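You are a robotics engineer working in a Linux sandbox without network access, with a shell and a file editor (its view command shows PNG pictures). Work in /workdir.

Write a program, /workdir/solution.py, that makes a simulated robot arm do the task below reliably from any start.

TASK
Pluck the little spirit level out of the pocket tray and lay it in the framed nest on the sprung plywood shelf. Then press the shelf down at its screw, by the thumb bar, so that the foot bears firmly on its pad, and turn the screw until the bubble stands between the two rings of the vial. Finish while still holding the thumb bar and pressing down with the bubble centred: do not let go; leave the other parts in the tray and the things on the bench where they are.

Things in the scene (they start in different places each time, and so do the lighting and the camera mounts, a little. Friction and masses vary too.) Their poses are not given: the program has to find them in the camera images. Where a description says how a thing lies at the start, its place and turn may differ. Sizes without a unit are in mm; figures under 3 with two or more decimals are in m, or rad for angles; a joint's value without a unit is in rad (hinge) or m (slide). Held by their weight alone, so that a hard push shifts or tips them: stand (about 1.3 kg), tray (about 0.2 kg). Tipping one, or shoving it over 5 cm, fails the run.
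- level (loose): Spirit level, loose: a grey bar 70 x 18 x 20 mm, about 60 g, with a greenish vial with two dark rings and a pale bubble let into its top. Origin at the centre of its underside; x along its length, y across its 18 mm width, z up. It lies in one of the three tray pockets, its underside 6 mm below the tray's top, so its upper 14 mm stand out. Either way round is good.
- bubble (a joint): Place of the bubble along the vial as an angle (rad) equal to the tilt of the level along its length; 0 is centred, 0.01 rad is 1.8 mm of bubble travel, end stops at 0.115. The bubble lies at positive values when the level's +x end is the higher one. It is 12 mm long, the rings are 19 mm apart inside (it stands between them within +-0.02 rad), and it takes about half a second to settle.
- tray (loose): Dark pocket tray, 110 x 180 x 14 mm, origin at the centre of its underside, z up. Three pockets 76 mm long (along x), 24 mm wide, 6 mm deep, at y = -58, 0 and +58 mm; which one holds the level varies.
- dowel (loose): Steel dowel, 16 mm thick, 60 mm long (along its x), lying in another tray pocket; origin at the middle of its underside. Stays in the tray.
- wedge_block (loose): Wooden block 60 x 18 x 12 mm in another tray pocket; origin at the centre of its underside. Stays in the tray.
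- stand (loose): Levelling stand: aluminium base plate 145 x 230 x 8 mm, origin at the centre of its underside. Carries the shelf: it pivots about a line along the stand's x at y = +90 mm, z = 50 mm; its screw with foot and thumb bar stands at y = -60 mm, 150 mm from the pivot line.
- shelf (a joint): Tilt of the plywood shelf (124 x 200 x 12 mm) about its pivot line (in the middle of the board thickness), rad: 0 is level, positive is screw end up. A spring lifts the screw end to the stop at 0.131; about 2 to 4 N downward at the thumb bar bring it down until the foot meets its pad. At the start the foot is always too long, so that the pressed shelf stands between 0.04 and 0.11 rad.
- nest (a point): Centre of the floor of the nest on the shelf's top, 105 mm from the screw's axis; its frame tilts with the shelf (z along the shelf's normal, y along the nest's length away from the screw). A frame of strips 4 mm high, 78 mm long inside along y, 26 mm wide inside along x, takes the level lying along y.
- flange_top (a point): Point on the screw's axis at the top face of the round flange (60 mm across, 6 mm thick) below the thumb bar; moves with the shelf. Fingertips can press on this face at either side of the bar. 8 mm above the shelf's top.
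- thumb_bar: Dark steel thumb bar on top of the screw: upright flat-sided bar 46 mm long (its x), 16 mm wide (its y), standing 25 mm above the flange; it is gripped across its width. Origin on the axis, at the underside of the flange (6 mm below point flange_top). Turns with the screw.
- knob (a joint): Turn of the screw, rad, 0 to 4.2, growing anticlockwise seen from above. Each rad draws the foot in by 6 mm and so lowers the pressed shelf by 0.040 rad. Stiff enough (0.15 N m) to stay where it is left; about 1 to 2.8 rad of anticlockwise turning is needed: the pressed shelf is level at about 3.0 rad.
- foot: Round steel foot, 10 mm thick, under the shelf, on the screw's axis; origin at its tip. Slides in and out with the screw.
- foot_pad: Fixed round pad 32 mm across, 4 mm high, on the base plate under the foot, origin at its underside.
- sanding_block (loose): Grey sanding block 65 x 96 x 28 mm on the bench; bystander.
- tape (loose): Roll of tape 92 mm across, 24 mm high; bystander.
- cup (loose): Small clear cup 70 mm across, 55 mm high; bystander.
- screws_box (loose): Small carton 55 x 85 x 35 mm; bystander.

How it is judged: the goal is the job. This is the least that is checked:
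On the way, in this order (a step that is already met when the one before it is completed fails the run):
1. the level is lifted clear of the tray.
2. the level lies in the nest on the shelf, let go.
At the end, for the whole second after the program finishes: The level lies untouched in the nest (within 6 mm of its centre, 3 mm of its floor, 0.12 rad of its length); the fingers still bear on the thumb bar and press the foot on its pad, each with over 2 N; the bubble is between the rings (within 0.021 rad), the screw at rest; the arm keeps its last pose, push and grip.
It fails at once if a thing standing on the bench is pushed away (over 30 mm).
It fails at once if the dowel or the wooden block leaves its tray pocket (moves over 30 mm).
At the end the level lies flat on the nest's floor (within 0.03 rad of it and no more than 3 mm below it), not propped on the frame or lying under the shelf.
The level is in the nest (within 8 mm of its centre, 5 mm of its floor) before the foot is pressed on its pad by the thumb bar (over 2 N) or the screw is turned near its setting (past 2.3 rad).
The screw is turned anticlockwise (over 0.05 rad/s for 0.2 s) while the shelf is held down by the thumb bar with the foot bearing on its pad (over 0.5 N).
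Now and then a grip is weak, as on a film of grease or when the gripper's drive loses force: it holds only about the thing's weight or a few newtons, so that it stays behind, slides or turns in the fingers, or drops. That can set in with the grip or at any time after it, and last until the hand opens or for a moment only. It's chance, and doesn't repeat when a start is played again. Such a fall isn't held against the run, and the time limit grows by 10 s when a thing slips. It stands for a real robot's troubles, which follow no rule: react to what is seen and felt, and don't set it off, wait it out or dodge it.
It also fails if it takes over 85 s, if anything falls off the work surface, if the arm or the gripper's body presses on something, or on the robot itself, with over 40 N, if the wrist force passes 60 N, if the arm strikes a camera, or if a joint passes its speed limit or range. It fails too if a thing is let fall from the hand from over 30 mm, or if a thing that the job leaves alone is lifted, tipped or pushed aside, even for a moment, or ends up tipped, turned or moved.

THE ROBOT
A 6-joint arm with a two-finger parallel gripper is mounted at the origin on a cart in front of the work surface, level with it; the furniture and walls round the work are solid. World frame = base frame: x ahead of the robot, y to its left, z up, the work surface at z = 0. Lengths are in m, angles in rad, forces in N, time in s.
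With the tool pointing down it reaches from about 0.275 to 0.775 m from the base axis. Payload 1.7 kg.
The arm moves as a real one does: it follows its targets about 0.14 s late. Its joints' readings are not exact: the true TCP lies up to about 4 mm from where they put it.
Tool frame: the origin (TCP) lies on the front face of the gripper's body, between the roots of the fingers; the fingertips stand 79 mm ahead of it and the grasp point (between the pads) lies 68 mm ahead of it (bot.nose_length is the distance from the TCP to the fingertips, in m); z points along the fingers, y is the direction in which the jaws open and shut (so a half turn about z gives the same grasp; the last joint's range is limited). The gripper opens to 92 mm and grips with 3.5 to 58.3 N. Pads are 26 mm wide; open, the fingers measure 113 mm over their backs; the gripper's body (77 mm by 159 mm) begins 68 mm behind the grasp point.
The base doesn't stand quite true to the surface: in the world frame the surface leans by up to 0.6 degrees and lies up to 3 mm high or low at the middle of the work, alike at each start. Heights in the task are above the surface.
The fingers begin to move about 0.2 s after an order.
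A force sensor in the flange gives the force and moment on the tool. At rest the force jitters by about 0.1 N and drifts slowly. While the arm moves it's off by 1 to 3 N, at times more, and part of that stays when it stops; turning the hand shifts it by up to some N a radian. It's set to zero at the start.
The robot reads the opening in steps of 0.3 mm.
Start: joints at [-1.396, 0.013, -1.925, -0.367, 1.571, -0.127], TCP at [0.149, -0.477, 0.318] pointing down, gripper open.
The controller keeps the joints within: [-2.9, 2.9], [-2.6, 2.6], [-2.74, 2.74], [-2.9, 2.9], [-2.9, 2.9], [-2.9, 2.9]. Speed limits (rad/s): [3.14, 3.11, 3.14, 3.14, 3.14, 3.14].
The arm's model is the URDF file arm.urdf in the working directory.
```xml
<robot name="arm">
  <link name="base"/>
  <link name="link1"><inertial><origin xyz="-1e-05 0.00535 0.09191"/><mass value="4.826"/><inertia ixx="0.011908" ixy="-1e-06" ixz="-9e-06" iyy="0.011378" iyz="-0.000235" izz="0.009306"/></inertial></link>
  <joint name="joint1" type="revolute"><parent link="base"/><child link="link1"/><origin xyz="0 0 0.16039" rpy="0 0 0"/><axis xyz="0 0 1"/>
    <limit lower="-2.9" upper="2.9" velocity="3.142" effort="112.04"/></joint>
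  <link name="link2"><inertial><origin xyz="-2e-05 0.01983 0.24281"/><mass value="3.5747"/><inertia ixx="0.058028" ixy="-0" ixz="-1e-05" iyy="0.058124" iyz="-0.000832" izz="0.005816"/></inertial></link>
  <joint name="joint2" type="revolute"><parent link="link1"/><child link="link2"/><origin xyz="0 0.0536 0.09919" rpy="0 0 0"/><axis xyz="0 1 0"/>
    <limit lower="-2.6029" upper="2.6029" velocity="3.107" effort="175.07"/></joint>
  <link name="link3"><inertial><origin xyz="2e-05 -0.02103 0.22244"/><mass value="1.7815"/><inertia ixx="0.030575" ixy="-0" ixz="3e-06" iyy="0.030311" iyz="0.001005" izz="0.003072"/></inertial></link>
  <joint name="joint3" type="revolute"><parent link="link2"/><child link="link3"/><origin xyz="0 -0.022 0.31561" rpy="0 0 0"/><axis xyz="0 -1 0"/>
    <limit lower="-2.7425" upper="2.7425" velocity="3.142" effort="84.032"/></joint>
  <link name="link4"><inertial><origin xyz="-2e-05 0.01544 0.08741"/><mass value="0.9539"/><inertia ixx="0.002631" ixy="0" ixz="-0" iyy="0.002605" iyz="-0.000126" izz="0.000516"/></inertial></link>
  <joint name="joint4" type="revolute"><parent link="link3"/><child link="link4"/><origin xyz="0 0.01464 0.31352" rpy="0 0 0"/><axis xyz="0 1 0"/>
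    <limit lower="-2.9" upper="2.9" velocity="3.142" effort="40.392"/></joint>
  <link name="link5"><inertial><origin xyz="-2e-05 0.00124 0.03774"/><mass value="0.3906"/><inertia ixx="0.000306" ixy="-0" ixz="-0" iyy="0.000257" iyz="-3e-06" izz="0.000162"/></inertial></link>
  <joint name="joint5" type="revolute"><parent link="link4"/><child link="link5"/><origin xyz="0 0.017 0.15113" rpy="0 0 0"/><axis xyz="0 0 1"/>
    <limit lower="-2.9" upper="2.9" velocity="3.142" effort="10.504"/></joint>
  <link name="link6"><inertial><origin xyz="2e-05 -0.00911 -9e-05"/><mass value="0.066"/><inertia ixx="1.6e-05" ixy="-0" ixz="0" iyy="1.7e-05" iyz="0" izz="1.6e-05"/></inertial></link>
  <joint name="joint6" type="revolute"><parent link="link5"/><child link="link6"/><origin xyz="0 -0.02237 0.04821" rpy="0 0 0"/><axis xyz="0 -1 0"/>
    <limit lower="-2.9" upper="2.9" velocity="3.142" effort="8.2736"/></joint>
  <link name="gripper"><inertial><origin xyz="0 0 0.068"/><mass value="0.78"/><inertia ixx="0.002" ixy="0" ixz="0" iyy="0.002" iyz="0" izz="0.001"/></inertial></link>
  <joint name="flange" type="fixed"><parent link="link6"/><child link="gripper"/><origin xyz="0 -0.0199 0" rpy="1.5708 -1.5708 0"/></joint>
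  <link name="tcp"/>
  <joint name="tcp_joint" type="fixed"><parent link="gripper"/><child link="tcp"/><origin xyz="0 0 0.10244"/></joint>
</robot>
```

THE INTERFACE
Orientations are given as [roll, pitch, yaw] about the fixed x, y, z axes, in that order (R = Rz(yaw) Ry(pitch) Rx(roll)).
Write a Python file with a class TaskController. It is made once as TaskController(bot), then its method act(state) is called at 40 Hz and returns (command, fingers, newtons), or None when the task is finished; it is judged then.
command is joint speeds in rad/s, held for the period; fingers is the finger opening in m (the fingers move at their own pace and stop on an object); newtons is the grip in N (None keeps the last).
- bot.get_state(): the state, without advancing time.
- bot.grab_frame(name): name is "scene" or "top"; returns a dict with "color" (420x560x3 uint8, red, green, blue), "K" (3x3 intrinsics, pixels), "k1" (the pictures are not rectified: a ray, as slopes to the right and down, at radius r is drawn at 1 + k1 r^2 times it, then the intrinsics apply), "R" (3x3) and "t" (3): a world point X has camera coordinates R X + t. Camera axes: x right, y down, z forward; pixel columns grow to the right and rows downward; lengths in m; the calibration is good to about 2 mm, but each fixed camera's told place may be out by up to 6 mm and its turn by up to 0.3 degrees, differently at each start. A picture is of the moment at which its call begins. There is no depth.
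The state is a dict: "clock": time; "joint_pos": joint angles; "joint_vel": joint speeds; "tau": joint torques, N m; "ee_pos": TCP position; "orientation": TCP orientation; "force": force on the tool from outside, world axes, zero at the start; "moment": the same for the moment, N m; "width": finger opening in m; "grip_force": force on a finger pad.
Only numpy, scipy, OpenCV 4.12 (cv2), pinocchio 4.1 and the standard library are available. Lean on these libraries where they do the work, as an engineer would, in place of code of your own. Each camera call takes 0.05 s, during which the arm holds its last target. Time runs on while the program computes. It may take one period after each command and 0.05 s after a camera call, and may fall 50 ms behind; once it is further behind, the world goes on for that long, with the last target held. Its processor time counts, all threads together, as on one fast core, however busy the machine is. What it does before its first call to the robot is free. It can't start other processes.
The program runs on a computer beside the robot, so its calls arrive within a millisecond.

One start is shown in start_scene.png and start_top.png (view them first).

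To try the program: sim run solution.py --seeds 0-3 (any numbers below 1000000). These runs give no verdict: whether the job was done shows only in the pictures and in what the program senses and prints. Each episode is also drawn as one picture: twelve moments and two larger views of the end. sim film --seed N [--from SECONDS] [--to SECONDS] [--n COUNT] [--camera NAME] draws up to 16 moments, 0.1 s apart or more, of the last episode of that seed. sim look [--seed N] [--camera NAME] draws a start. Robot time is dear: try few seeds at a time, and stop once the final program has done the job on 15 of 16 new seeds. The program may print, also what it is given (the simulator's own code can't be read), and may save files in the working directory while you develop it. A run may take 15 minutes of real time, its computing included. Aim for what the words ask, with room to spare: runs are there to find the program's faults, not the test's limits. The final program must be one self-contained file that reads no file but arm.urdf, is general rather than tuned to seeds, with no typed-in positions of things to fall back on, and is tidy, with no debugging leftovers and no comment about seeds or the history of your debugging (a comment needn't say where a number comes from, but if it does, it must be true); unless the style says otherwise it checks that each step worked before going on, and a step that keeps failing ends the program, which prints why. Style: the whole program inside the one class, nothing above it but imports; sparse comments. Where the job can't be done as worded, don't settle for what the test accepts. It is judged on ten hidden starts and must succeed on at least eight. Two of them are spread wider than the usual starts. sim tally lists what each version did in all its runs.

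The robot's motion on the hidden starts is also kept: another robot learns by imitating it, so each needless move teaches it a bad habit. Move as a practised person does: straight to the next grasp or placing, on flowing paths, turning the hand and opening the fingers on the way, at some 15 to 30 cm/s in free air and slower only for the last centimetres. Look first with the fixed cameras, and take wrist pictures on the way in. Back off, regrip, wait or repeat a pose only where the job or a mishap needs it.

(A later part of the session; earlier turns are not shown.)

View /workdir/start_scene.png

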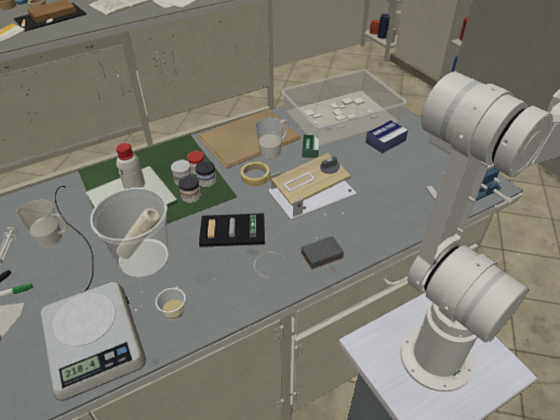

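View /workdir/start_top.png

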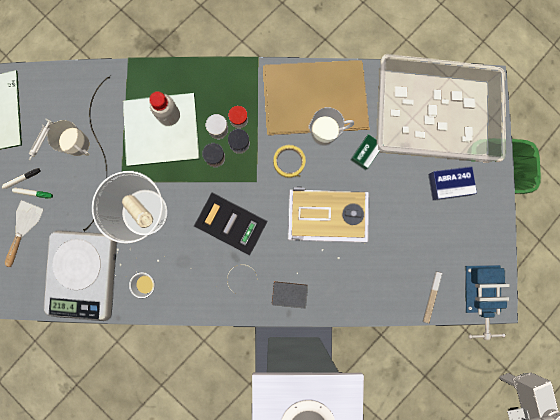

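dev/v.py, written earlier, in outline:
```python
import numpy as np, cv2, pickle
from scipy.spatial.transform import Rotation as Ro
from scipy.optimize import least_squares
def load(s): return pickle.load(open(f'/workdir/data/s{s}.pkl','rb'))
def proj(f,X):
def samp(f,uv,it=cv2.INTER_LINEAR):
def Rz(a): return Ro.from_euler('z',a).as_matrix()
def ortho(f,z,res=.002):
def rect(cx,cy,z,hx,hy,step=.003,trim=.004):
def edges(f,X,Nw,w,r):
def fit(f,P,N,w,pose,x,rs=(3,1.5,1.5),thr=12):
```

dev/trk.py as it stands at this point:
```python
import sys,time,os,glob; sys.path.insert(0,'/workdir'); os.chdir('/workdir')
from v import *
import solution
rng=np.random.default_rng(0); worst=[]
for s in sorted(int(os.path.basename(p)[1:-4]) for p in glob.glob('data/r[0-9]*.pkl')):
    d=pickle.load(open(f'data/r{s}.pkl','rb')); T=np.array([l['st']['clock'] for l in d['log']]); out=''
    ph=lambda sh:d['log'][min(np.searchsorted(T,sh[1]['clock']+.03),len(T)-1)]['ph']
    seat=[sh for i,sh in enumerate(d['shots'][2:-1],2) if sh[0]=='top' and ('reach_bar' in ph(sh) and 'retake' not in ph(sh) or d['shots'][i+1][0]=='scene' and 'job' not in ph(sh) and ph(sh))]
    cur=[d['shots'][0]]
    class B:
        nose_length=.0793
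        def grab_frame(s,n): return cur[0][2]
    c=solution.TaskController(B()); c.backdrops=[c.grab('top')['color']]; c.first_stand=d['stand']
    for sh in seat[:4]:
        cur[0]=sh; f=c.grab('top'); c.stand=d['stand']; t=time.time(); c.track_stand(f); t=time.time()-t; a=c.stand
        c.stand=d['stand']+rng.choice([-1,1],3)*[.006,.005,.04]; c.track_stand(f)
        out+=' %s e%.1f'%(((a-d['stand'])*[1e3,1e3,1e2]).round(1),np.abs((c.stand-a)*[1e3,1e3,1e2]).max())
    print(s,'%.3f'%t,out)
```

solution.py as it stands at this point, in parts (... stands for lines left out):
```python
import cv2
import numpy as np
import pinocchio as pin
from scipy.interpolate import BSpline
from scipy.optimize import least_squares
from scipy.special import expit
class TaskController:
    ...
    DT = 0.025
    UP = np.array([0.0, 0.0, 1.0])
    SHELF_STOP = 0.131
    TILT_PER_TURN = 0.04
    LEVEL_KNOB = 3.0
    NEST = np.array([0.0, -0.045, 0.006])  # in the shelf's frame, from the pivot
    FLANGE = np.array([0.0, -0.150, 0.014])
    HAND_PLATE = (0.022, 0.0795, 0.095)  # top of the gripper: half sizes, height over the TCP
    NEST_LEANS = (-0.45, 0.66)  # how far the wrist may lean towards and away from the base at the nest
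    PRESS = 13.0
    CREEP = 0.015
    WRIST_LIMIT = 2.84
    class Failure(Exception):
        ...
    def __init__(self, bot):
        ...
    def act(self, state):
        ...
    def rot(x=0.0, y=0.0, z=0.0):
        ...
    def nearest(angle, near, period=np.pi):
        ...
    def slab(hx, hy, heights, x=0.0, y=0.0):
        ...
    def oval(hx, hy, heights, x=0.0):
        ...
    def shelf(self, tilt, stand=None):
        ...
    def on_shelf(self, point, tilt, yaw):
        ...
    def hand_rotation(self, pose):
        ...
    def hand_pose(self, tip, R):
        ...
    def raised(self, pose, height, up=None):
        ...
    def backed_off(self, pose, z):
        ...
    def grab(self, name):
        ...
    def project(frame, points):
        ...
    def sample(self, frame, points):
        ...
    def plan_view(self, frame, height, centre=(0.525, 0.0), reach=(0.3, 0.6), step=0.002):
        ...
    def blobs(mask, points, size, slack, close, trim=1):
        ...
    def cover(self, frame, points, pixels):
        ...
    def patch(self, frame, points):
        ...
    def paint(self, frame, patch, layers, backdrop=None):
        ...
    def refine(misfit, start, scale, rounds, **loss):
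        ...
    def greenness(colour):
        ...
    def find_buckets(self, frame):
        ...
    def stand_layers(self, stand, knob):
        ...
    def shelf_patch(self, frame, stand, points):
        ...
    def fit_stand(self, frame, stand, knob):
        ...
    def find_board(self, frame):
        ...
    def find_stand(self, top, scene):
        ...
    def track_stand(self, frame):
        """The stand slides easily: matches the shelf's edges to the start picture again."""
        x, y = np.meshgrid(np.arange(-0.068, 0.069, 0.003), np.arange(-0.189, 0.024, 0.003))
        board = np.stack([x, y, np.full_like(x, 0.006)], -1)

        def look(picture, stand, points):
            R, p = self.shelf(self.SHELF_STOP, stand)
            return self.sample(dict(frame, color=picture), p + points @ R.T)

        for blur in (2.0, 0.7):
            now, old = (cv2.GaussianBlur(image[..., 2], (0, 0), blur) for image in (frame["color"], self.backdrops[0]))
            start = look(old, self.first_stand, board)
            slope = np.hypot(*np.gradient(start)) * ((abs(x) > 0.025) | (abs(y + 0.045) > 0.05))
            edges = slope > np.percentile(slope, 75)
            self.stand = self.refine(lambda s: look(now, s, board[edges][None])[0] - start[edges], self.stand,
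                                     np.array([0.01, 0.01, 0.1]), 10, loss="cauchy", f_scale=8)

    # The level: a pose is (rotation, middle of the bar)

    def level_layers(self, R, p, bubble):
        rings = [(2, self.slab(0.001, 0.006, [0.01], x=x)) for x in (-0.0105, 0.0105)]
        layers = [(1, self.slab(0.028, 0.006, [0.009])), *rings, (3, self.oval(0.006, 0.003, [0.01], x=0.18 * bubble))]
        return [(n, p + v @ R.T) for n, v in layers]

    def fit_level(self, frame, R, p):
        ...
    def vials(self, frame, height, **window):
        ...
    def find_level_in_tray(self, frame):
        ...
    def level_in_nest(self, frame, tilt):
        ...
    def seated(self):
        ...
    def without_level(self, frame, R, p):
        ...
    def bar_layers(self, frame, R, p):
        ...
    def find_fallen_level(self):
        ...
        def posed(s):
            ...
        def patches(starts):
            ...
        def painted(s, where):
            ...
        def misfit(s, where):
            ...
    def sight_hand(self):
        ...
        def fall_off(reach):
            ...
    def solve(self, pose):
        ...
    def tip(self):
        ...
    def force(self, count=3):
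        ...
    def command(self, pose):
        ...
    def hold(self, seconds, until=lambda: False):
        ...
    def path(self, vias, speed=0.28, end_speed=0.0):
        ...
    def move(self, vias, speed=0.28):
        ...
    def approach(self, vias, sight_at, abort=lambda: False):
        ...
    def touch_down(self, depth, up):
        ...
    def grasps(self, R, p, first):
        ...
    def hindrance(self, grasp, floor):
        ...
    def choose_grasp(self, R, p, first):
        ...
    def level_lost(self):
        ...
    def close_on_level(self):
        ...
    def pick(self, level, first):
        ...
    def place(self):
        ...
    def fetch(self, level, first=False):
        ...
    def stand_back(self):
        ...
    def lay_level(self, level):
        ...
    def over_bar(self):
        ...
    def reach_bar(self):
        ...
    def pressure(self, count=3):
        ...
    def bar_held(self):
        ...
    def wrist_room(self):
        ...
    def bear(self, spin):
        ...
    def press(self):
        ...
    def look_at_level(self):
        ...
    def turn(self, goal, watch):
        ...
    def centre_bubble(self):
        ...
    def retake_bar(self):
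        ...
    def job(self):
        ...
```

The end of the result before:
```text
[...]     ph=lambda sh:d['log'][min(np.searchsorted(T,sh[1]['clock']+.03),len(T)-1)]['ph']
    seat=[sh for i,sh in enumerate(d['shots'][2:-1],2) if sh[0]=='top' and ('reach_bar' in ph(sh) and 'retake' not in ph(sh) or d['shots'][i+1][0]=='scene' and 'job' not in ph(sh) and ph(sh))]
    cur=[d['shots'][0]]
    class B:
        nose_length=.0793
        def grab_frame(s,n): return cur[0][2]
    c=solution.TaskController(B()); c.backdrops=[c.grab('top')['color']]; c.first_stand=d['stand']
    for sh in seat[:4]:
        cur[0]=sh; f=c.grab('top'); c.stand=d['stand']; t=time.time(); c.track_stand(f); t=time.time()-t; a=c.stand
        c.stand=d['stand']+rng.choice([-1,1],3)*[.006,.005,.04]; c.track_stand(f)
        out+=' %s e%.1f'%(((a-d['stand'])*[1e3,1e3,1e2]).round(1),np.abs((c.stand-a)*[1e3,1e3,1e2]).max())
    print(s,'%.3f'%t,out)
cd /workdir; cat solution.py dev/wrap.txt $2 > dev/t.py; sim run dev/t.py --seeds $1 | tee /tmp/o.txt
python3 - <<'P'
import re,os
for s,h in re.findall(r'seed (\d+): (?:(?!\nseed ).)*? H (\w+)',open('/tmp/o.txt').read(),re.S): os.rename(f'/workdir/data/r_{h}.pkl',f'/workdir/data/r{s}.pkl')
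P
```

```bash
cd /workdir; sed -n 294,548p solution.py
```

```text
        misfit, (_, vial, _, pale) = self.paint(frame, patch, self.level_layers(R, p, bubble))
        if self.greenness(vial) < max(15, 0.6 * misfit.std()):
            return None
        # Near its end stops the bubble sinks out of sight.
        in_sight = pale.min() > max(0.77 * pale[1], vial.min() + 60) and abs(bubble) < 0.1
        return R, p, bubble if in_sight else None

    def vials(self, frame, height, **window):
        view, points = self.plan_view(frame, height, **window)
        green = (self.greenness(view) > 0.05 * view.sum(-1) + 4) & (view[..., 1] > 60)
        return self.blobs(green, points, (0.053, 0.01), (0.014, 0.009), 7)

    def find_level_in_tray(self, frame):
        for x, y, yaw in self.vials(frame, 0.028):
            level = self.fit_level(frame, self.rot(z=yaw), np.array([x, y, 0.018]))
            if level and level[2] is not None and abs(level[2]) < 0.04:
                return level[:2]
        raise self.Failure("the level was not found in the tray")

    def level_in_nest(self, frame, tilt):
        """The level near the nest, with its x towards the screw."""
        R, p = self.shelf(tilt)
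        vial = p + R @ (self.NEST + 0.02 * self.UP)
        for x, y, yaw in self.vials(frame, vial[2], centre=vial[:2], reach=(0.05, 0.05)):
            shift = R.T @ (np.array([x, y, vial[2]]) - vial) * [1, 1, 0] - 0.01 * self.UP
            along = self.nearest(yaw - self.stand[2], -np.pi / 2)
            return self.fit_level(frame, R @ self.rot(z=along), vial + R @ shift)
        return None

    def seated(self):
        self.track_stand(self.latest["top"])
        level = self.level_in_nest(self.latest["top"], self.SHELF_STOP)
        if level is None:
            return False
        R, p = self.shelf(self.SHELF_STOP)
        miss = R.T @ (level[1] - p) - self.NEST
        return abs(miss[1]) < 0.0037 and abs(miss[0]) + 0.035 * abs(R[:, 0] @ level[0][:, 0]) < 0.004

    def without_level(self, frame, R, p):
        """The picture with the level painted out in the colour of the tray round it."""
        colour = frame["color"].copy()
        tray = np.median(self.patch(frame, p + self.slab(0.05, 0.03, [-0.004]) @ R.T)[1], 0)
        pixels = self.patch(frame, p + self.slab(0.037, 0.011, [-0.004, 0.01]) @ R.T)[0]
        colour[pixels[:, 1], pixels[:, 0]] = tray
        return colour

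    def bar_layers(self, frame, R, p):
        """The level as a plain bar with a stripe, paints 6 to 9, on each long face in view."""
        eye = -frame["R"].T @ frame["t"] - p
        layers = [(1, p + self.slab(0.035, 0.0095, [-0.0095, 0.0095]) @ R.T)]
        for k in range(4):
            face = R @ self.rot(x=k * np.pi / 2)
            if face[:, 2] @ eye > 0.2 * np.linalg.norm(eye):
                layers += [(2 + k, p + self.slab(0.035, 0.0095, [0.0095]) @ face.T),
                           (6 + k, p + self.slab(0.027, 0.005, [0.0095]) @ face.T)]
        return layers

    def find_fallen_level(self):
        """Fits a bar, in both pictures, to what has changed since the start."""
        frames = self.latest["top"], self.latest["scene"]
        backdrops = [old * np.median(f["color"][::4, ::4] / (old[::4, ::4] + 1e-3)).astype(np.float32)
                     for f, old in zip(frames, self.backdrops)]
        now, old = (cv2.GaussianBlur(image, (0, 0), 0.6) for image in (frames[0]["color"], backdrops[0]))
        near = cv2.getStructuringElement(cv2.MORPH_CROSS, (3, 3))
        change = np.maximum(now - cv2.dilate(old, near), cv2.erode(old, near) - now).max(-1)
        view, points = self.plan_view(dict(frames[0], color=change), 0.03)
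        eye = -frames[0]["R"].T @ frames[0]["t"]
        spots = []
        for spot in self.vials(frames[0], 0.03) + [blob for contrast in (14, 7, 28) for blob in self.blobs(
                view > contrast, points, (0.068, 0.02), (0.025, 0.016), 7, 3)]:
            if all(np.hypot(*(spot - other)[:2]) > 0.02 for other in spots):
                spots.append(spot)

        def posed(s):
            return pin.rpy.rpyToMatrix(*s[3:]), s[:3]

        def patches(starts):
            room = self.slab(0.043, 0.016, [-0.016, 0.016]) @ posed(starts[0])[0].T
            return [self.patch(f, np.vstack([s[:3] + room for s in starts])) for f in frames]

        def painted(s, where):
            return [self.paint(f, w, self.bar_layers(f, *posed(s)), b) for f, w, b in zip(frames, where, backdrops)]

        def misfit(s, where):
            return np.concatenate([m for m, _ in painted(s, where)])

        best, level = 0.45, None
        for x, y, yaw in spots[:5]:
            ray = (np.array([x, y, 0.03]) - eye) / (0.03 - eye[2])
            starts = [np.r_[eye + (z - eye[2]) * ray, 0, 0, yaw] for z in np.arange(0.006, 0.1, 0.004)]
            where = patches(starts)
            s = min(starts, key=lambda s: np.sum(misfit(s, where) ** 2))
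            where = patches([s])
            s = self.refine(lambda s: misfit(s, where), s, np.array([0.003, 0.003, 0.003, 0.15, 0.1, 0.1]), 15)
            fits = painted(s, where)
            changed = [np.sum((seen - b[px[:, 1], px[:, 0]]) ** 2) for (px, seen), b in zip(where, backdrops)]
            explained = np.mean([1 - np.sum(m ** 2) / total for (m, _), total in zip(fits, changed)])
            green = [max([self.greenness(c[6 + k]) for _, c in fits if len(c) > 6 + k] + [0]) for k in range(4)]
            score = explained * (2 if max(green) > 15 else 1)
            if score > best:
                best, level = score, (*posed(s), green)
        if level is None:
            return None
        R, p, green = level
        p[2] = max(p[2], 0.009)
        faces = [R @ self.rot(x=k * np.pi / 2) for k in range(4)]
        if max(green) > 15:
            R = faces[np.argmax(green)]
        else:  # The vial is on the far side or underneath.
            R = min(faces, key=lambda f: f[:2, 2] @ (-frames[1]["R"].T @ frames[1]["t"] - p)[:2])
        roll = np.arctan2(R[2, 1], R[2, 2])
        if abs(self.nearest(roll, 0, np.pi / 2)) < 0.3:
            R = R @ self.rot(x=-self.nearest(roll, 0, np.pi / 2))
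        upright = abs(roll) < 0.3 and self.fit_level(frames[0], R, p)
        return upright[:2] if upright else (R, p)

    # The hand

    def sight_hand(self):
        """Finds the bright top of the gripper in the top picture, which ties the arm to that camera."""
        state = self.bot.get_state()
        frame = self.grab("top")
        R = pin.rpy.rpyToMatrix(*state["orientation"])
        hx, hy, height = self.HAND_PLATE
        sides = [(s * hx, e * y, s, 0) for s in (-1, 1) for e in (-1, 1) for y in np.linspace(0.04, hy - 0.004, 10)]
        ends = [(x, e * hy, 0, e) for e in (-1, 1) for x in np.linspace(0.004 - hx, hx - 0.004, 16)]
        rim = np.array(sides + ends)
        points = state["ee_pos"] - height * R[:, 2] + rim[:, :2] @ R[:, :2].T
        outward = rim[:, 2:] @ R[:, :2].T
        shift = self.offset_seen.copy()

        def fall_off(reach):
            """Drops in whiteness across the rim, leaving out those that were there at the start."""
            along = np.arange(-reach, reach, 0.0005)
            lines = (points + shift)[:, None] + along[:, None] * outward[:, None]
            white, old = (self.sample(f, lines).min(-1) for f in (frame, dict(frame, color=self.backdrops[0])))
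            new = ((np.abs(white - old) > 22) & (white > 0.7 * np.percentile(white, 90)))[:, :-6]
            return along[3:-3], (white[:, :-6] - white[:, 6:]) * new

        doubt = 6 if shift[:2].any() else 18
        along, drop = fall_off(0.004 + doubt / 1000)
        tries = np.mgrid[-doubt:doubt + 1, -doubt:doubt + 1].reshape(2, -1).T / 1000
        column = np.round((tries @ outward[:, :2].T - along[0]) / 0.0005).astype(int).clip(0, len(along) - 1)
        shift[:2] += tries[drop.clip(-40, 70)[np.arange(len(rim)), column].sum(1).argmax()]
        along, drop = fall_off(0.007)
        weight = (drop - 0.5 * drop.max(1, keepdims=True)).clip(0) + 1e-9
        edge_mm, sharp = 1000 * weight @ along / weight.sum(1), drop.max(1) > 22
        fit = least_squares(lambda d: (outward[:, :2] @ d - edge_mm) * sharp, np.zeros(2), loss="cauchy", f_scale=0.8)
        agreed = sharp & (np.abs(fit.fun) < 1.5)
        if min(agreed[:len(sides)].sum(), agreed[len(sides):].sum()) < 7:
            return False
        self.offset_seen = shift + np.r_[fit.x / 1000, 0]
        return True

    def solve(self, pose):
        q, R = self.q, self.hand_rotation(pose)
        p = pose[:3] - self.offset - self.nose * R[:, 2]
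        for _ in range(40):
            J = pin.computeFrameJacobian(self.model, self.data, q, self.tcp, pin.LOCAL_WORLD_ALIGNED)
            now = pin.updateFramePlacement(self.model, self.data, self.tcp)
            error = np.r_[p - now.translation, pin.log3(R @ now.rotation.T)]
            if np.abs(error).max() < 1e-6:
                return q
            step = np.linalg.solve(J.T @ J + 1e-6 * np.eye(6), J.T @ error)
            q = q + step * min(1.0, 0.3 / np.abs(step).max())
        raise self.Failure("a pose is out of the arm's reach")

    def tip(self):
        R = pin.rpy.rpyToMatrix(*self.state["orientation"])
        return self.state["ee_pos"] + self.nose * R[:, 2] + self.offset

    def force(self, count=3):
        return np.mean(self.forces[-count:], 0)

    def command(self, pose):
        self.offset += np.clip(0.25 * (self.offset_seen - self.offset), -0.001, 0.001)
        self.pose = np.array(pose, float)
        limit = self.model.upperPositionLimit - 0.02
        speed = (self.solve(self.pose).clip(-limit, limit) - self.q) / self.DT
        speed /= max(1.0, np.abs(speed).max() / 2.6)
        self.q = self.q + speed * self.DT
        return speed, self.opening, self.grip

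    def hold(self, seconds, until=lambda: False):
        for _ in range(round(seconds / self.DT)):
            if until():
                return
            yield self.command(self.pose)

    def path(self, vias, speed=0.28, end_speed=0.0):
        """One pose a period along a smooth curve that rounds the via poses and ends on the last."""
        knots = np.array([self.pose, *vias])
        degree = min(2, len(knots) - 1)
        spans = np.r_[[0] * degree, np.linspace(0, 1, len(knots) - degree + 1), [1] * degree]
        curve = BSpline(spans, knots, degree)(np.linspace(0, 1, 200))
        change = np.diff(curve, axis=0) * [1, 1, 1, 0.2, 0.2, 0.14]
        length = np.linalg.norm(change, axis=1) + 1e-9
        bend = np.linalg.norm(np.diff(change / length[:, None], axis=0), axis=1) / length[1:]
        pace = np.r_[0.0, np.clip(np.sqrt(1.2 / (bend + 1e-6)), 0.02, speed), end_speed]
        for i in range(1, len(pace)):
            pace[i] = min(pace[i], np.sqrt(pace[i - 1] ** 2 + 2 * 0.8 * length[i - 1]))
        for i in range(len(pace) - 2, -1, -1):
            pace[i] = min(pace[i], np.sqrt(pace[i + 1] ** 2 + 2 * 0.5 * length[i]))
        times = np.r_[0.0, np.cumsum(2 * length / (pace[1:] + pace[:-1]))]
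        ticks = np.linspace(0, times[-1], int(times[-1] / self.DT) + 2)[1:]
        return np.column_stack([np.interp(ticks, times, column) for column in curve.T])

    def move(self, vias, speed=0.28):
        for pose in self.path(vias, speed):
            yield self.command(pose)

    def approach(self, vias, sight_at, abort=lambda: False):
        """Follows a path down to creeping speed, sighting the hand on its last stretch; False if aborted."""
        poses = self.path(vias, end_speed=self.CREEP)
        left = np.linalg.norm(poses[:, :3] - poses[-1, :3], axis=1)
        upright = np.hypot(*poses[:, 3:5].T) < 0.27
        due = max(sight_at, left[upright].min()) if upright.any() else -1
        for pose, distance, in_view in zip(poses, left, upright):
            if abort():
                return False
            yield self.command(pose)
            if in_view and distance <= due:
                due = -1 if self.sight_hand() else distance / 3
        if not self.offset_seen[:2].any():
            raise self.Failure("the top camera does not show the hand")
        return True

    def touch_down(self, depth, up):
        """Creeps down until something bears; tells whether it did."""
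        for i in range(round(depth / self.CREEP / self.DT)):
            if i < 6:
                idle = self.force(6)
            elif (self.force(2) - idle) @ up > 2.0:
                self.pose = self.raised(self.pose, (self.tip() - self.pose[:3]) @ up, up)
                return True
            yield self.command(self.raised(self.pose, -self.CREEP * self.DT, up))
        return False

    # Moving the level

    def grasps(self, R, p, first):
        """Ways to take the level: across it, or by its ends with a lean that clears or rights it."""
        axis = R[:, 0]
        up = self.UP - axis[2] * axis
        up /= np.linalg.norm(up)
        across = np.cross(up, axis)
        for side in (1, -1):
            for shift in (0, -0.012, 0.012, -0.022, 0.022) if R[2, 2] > 0.7 else ():
                pose = self.hand_pose(p - 0.004 * up + side * shift * axis, np.c_[side * axis, -side * across, -up])
                yield dict(pose=pose, width=0.018, opening=0.046 if first else 0.034, shift=shift, cost=40 * abs(shift))
            for lean in (0, -0.25, 0.25, -0.45, 0.45, -0.6, 0.6):
                rise = 0.013 * abs(np.sin(lean)) - 0.004
                pose = self.hand_pose(p + rise * up, np.c_[side * across, side * axis, -up] @ self.rot(y=lean))
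                roll = np.arctan2(-side * across @ R[:, 2], up @ R[:, 2]) - lean
                nest_lean = np.clip(roll, *self.NEST_LEANS)
```

```bash
cd /workdir; cp solution.py dev/sol_prev.py; python3 - <<'P'
s=open('solution.py').read()
old=s[s.index("        for blur in (2.0, 0.7):"):s.index("    # The level: a pose is")]
new='''        for blur, steps in ((2.0, np.mgrid[-2:3, -2:3, -2:3].reshape(3, -1).T), (0.7, np.zeros((1, 3)))):
            now, old = (cv2.GaussianBlur(image[..., 2], (0, 0), blur) for image in (frame["color"], self.backdrops[0]))
            start = look(old, self.first_stand, board)
            slope = np.hypot(*np.gradient(start)) * ((abs(x) > 0.025) | (abs(y + 0.045) > 0.05))
            edges = slope > np.percentile(slope, 75)
            points, start = board[edges][None], start[edges]

            def misfit(stand):
                return look(now, stand, points)[0] - start

            guess = min(self.stand + steps * [0.005, 0.005, 0.04], key=lambda s: np.log1p((misfit(s) / 8) ** 2).sum())
            self.stand = self.refine(misfit, guess, np.array([0.01, 0.01, 0.1]), 10, loss="cauchy", f_scale=8)

'''
open('solution.py','w').write(s.replace(old,new))
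P
cd dev; sed -i 's/rng.choice(\[-1,1\],3)\*\[.006,.005,.04\]/rng.uniform(-1,1,3)*[.011,.011,.09]/' trk.py; python3 trk.py
```

```text
0 0.039  [0.1 0.1 0. ] e0.0
1 0.025  [0.  0.2 0. ] e0.0
2 0.031  [-0.2  0.4 -0.2] e0.0
3 0.031  [-0.   0.1  0.1] e0.0
4 0.031  [-0.   0.2 -0. ] e0.0
5 0.035  [-0.2  0.3 -0.2] e0.0
6 0.030  [0.1 0.1 0. ] e0.0
7 0.032  [-0.2  0.4 -0.2] e0.1
8 0.022  [0.  0.1 0.1] e0.0
9 0.029  [-0.3  0.3 -0.1] e0.0
10 0.022  [-0.1  0.2 -0. ] e0.0
11 0.032  [-0.   0.3 -0. ] e0.0
12 0.028  [-0.1 -0.  -0.2] e0.0 [-0.1  0.2 -0.1] e0.0
13 0.026  [-0.2  0.   0. ] e0.0 [-0.1  0.3 -0. ] e0.0
14 0.034  [0.  0.1 0. ] e0.0 [0.  0.2 0.1] e0.0 [0. 0. 0.] e0.0 [-0.1  0.2  0.1] e0.0
15 0.034  [-0.1  0.3  0.1] e0.0 [-0.1  0.3 -0. ] e0.0 [-0.1  0.4 -0. ] e0.0 [-0.1  0.  -0. ] e0.0
16 0.024  [-0.3  0.4 -0. ] e0.0 [-0.3  0.4  0. ] e0.0 [-0.1  0.4  0. ] e0.0
17 0.023  [-0.1  0.1 -0. ] e0.0 [-2.9  0.7  1.5] e0.0
18 0.035  [ 0.  0. -0.] e0.0 [ 0.   0.1 -0. ] e0.0 [-0.   0.1  0. ] e0.0
19 0.033  [-0.   0.1  0. ] e0.0 [-0.   0.1  0. ] e0.0 [0. 0. 0.] e0.0 [-0.   0.2 -0. ] e0.0
20 0.033  [0.  0.1 0. ] e0.0
21 0.036  [-0.2  0.6 -0.3] e0.1
22 0.027  [-0.   0.3  0. ] e0.0
23 0.032  [-0.   0.1  0.1] e0.0
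24 0.030  [0.1 0.2 0.2] e0.0
25 0.033  [0.1 0.1 0.1] e0.0
26 0.031  [0.  0.2 0. ] e0.0
27 0.032  [-0.2  0.2 -0.2] e0.0
30 0.033  [0. 0. 0.] e0.0 [0.  0.1 0.1] e19.9
31 0.037  [ 5.6 -0.  -9.1] e0.0 [-0.2  0.3 -0.2] e0.0 [-0.   0.1 -0. ] e0.0 [-2.6  0.5  1.3] e0.1
105 0.034  [0.1 0.4 0.2] e0.0
107 0.035  [0.1 0.2 0.1] e0.0
```

```bash
cd /workdir/dev; cat > tv.py <<'P'
import sys,time,os,glob; sys.path.insert(0,'/workdir'); os.chdir('/workdir')
from v import *
import cv2
ims=[]
for s in (30,31):
    d=pickle.load(open(f'data/r{s}.pkl','rb')); T=np.array([l['st']['clock'] for l in d['log']])
    ph=lambda sh:d['log'][min(np.searchsorted(T,sh[1]['clock']+.03),len(T)-1)]['ph']
    seat=[sh for i,sh in enumerate(d['shots'][2:-1],2) if sh[0]=='top' and ('reach_bar' in ph(sh) and 'retake' not in ph(sh) or d['shots'][i+1][0]=='scene' and 'job' not in ph(sh) and ph(sh))]
    import solution
    uv=solution.TaskController.project(d['shots'][0][2],np.r_[d['stand'][:2],.06]).astype(int)
    row=[cv2.resize(sh[2]['color'][uv[1]-70:uv[1]+70,uv[0]-70:uv[0]+70],None,fx=3,fy=3,interpolation=cv2.INTER_CUBIC) for sh in [d['shots'][0]]+seat[:2]]
    print([ph(x) for x in seat])
    ims.append(np.hstack(row))
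cv2.imwrite('/tmp/a.png',np.vstack(ims)[...,::-1])
P
python3 tv.py
```

View /tmp/a.png

```text
['lay_level/fetch/pick/approach', 'lay_level/reach_bar']
['lay_level/fetch/pick/approach', 'lay_level/reach_bar', 'lay_level/fetch/pick/approach', 'lay_level/reach_bar']
```

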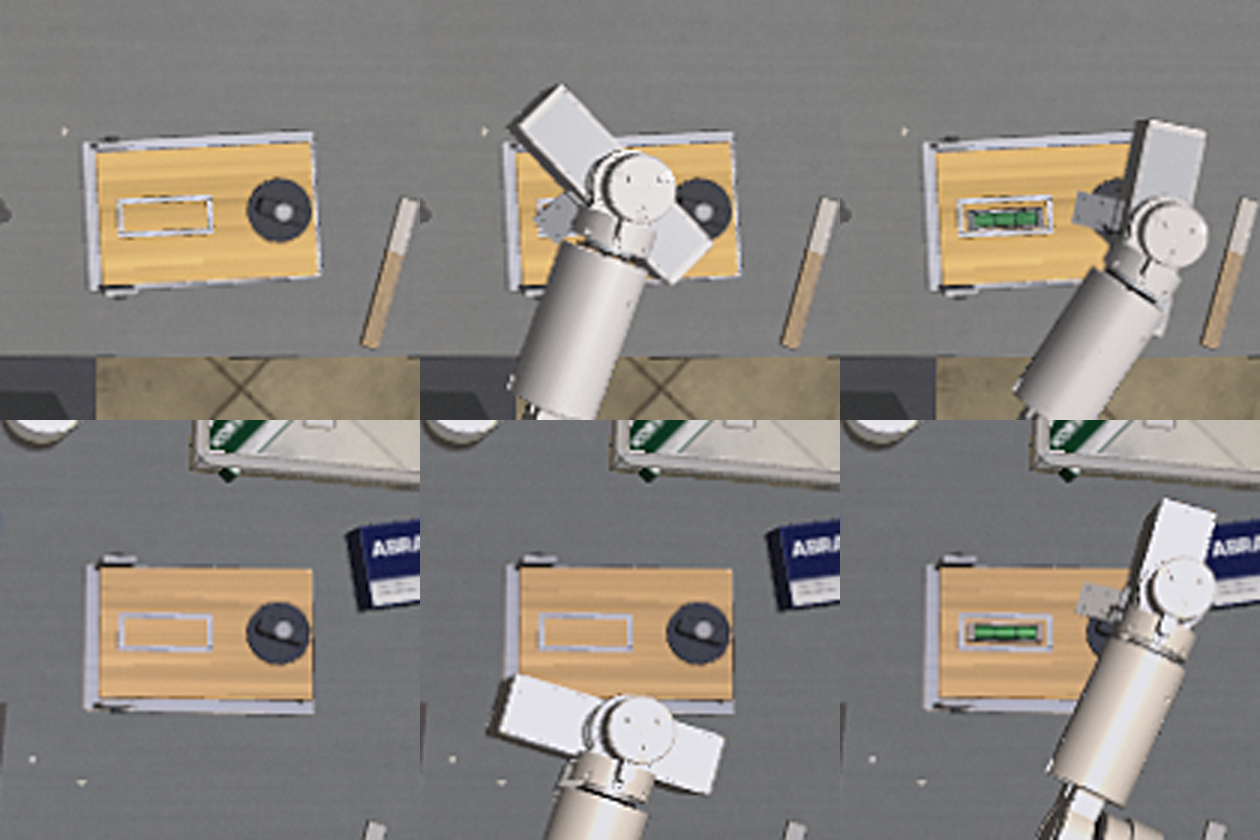

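```bash
cd /workdir; python3 - <<'P'
s=open('solution.py').read()
s=s.replace('key=lambda s: np.log1p((misfit(s) / 8) ** 2).sum())','key=lambda s: np.minimum(abs(misfit(s)), 20).sum())').replace('10, loss="cauchy", f_scale=8)','10, loss="arctan", f_scale=12)')
open('solution.py','w').write(s)
P
cd dev; sed -i 's/c.stand=d\[.stand.\]+rng.uniform(-1,1,3)\*\[.011,.011,.09\]; c.track_stand(f)/e=[]\n        for _ in range(5): c.stand=d["stand"]+rng.uniform(-1,1,3)*[.009,.009,.07]; c.track_stand(f); e.append(np.abs((c.stand-a)*[1e3,1e3,1e2]).max())/; s/np.abs((c.stand-a)\*\[1e3,1e3,1e2\]).max())$/max(e))/' trk.py; tail -8 trk.py; 
```

```text
        def grab_frame(s,n): return cur[0][2]
    c=solution.TaskController(B()); c.backdrops=[c.grab('top')['color']]; c.first_stand=d['stand']
    for sh in seat[:4]:
        cur[0]=sh; f=c.grab('top'); c.stand=d['stand']; t=time.time(); c.track_stand(f); t=time.time()-t; a=c.stand
        e=[]
        for _ in range(5): c.stand=d["stand"]+rng.uniform(-1,1,3)*[.009,.009,.07]; c.track_stand(f); e.append(max(e))
        out+=' %s e%.1f'%(((a-d['stand'])*[1e3,1e3,1e2]).round(1),max(e))
    print(s,'%.3f'%t,out)
```

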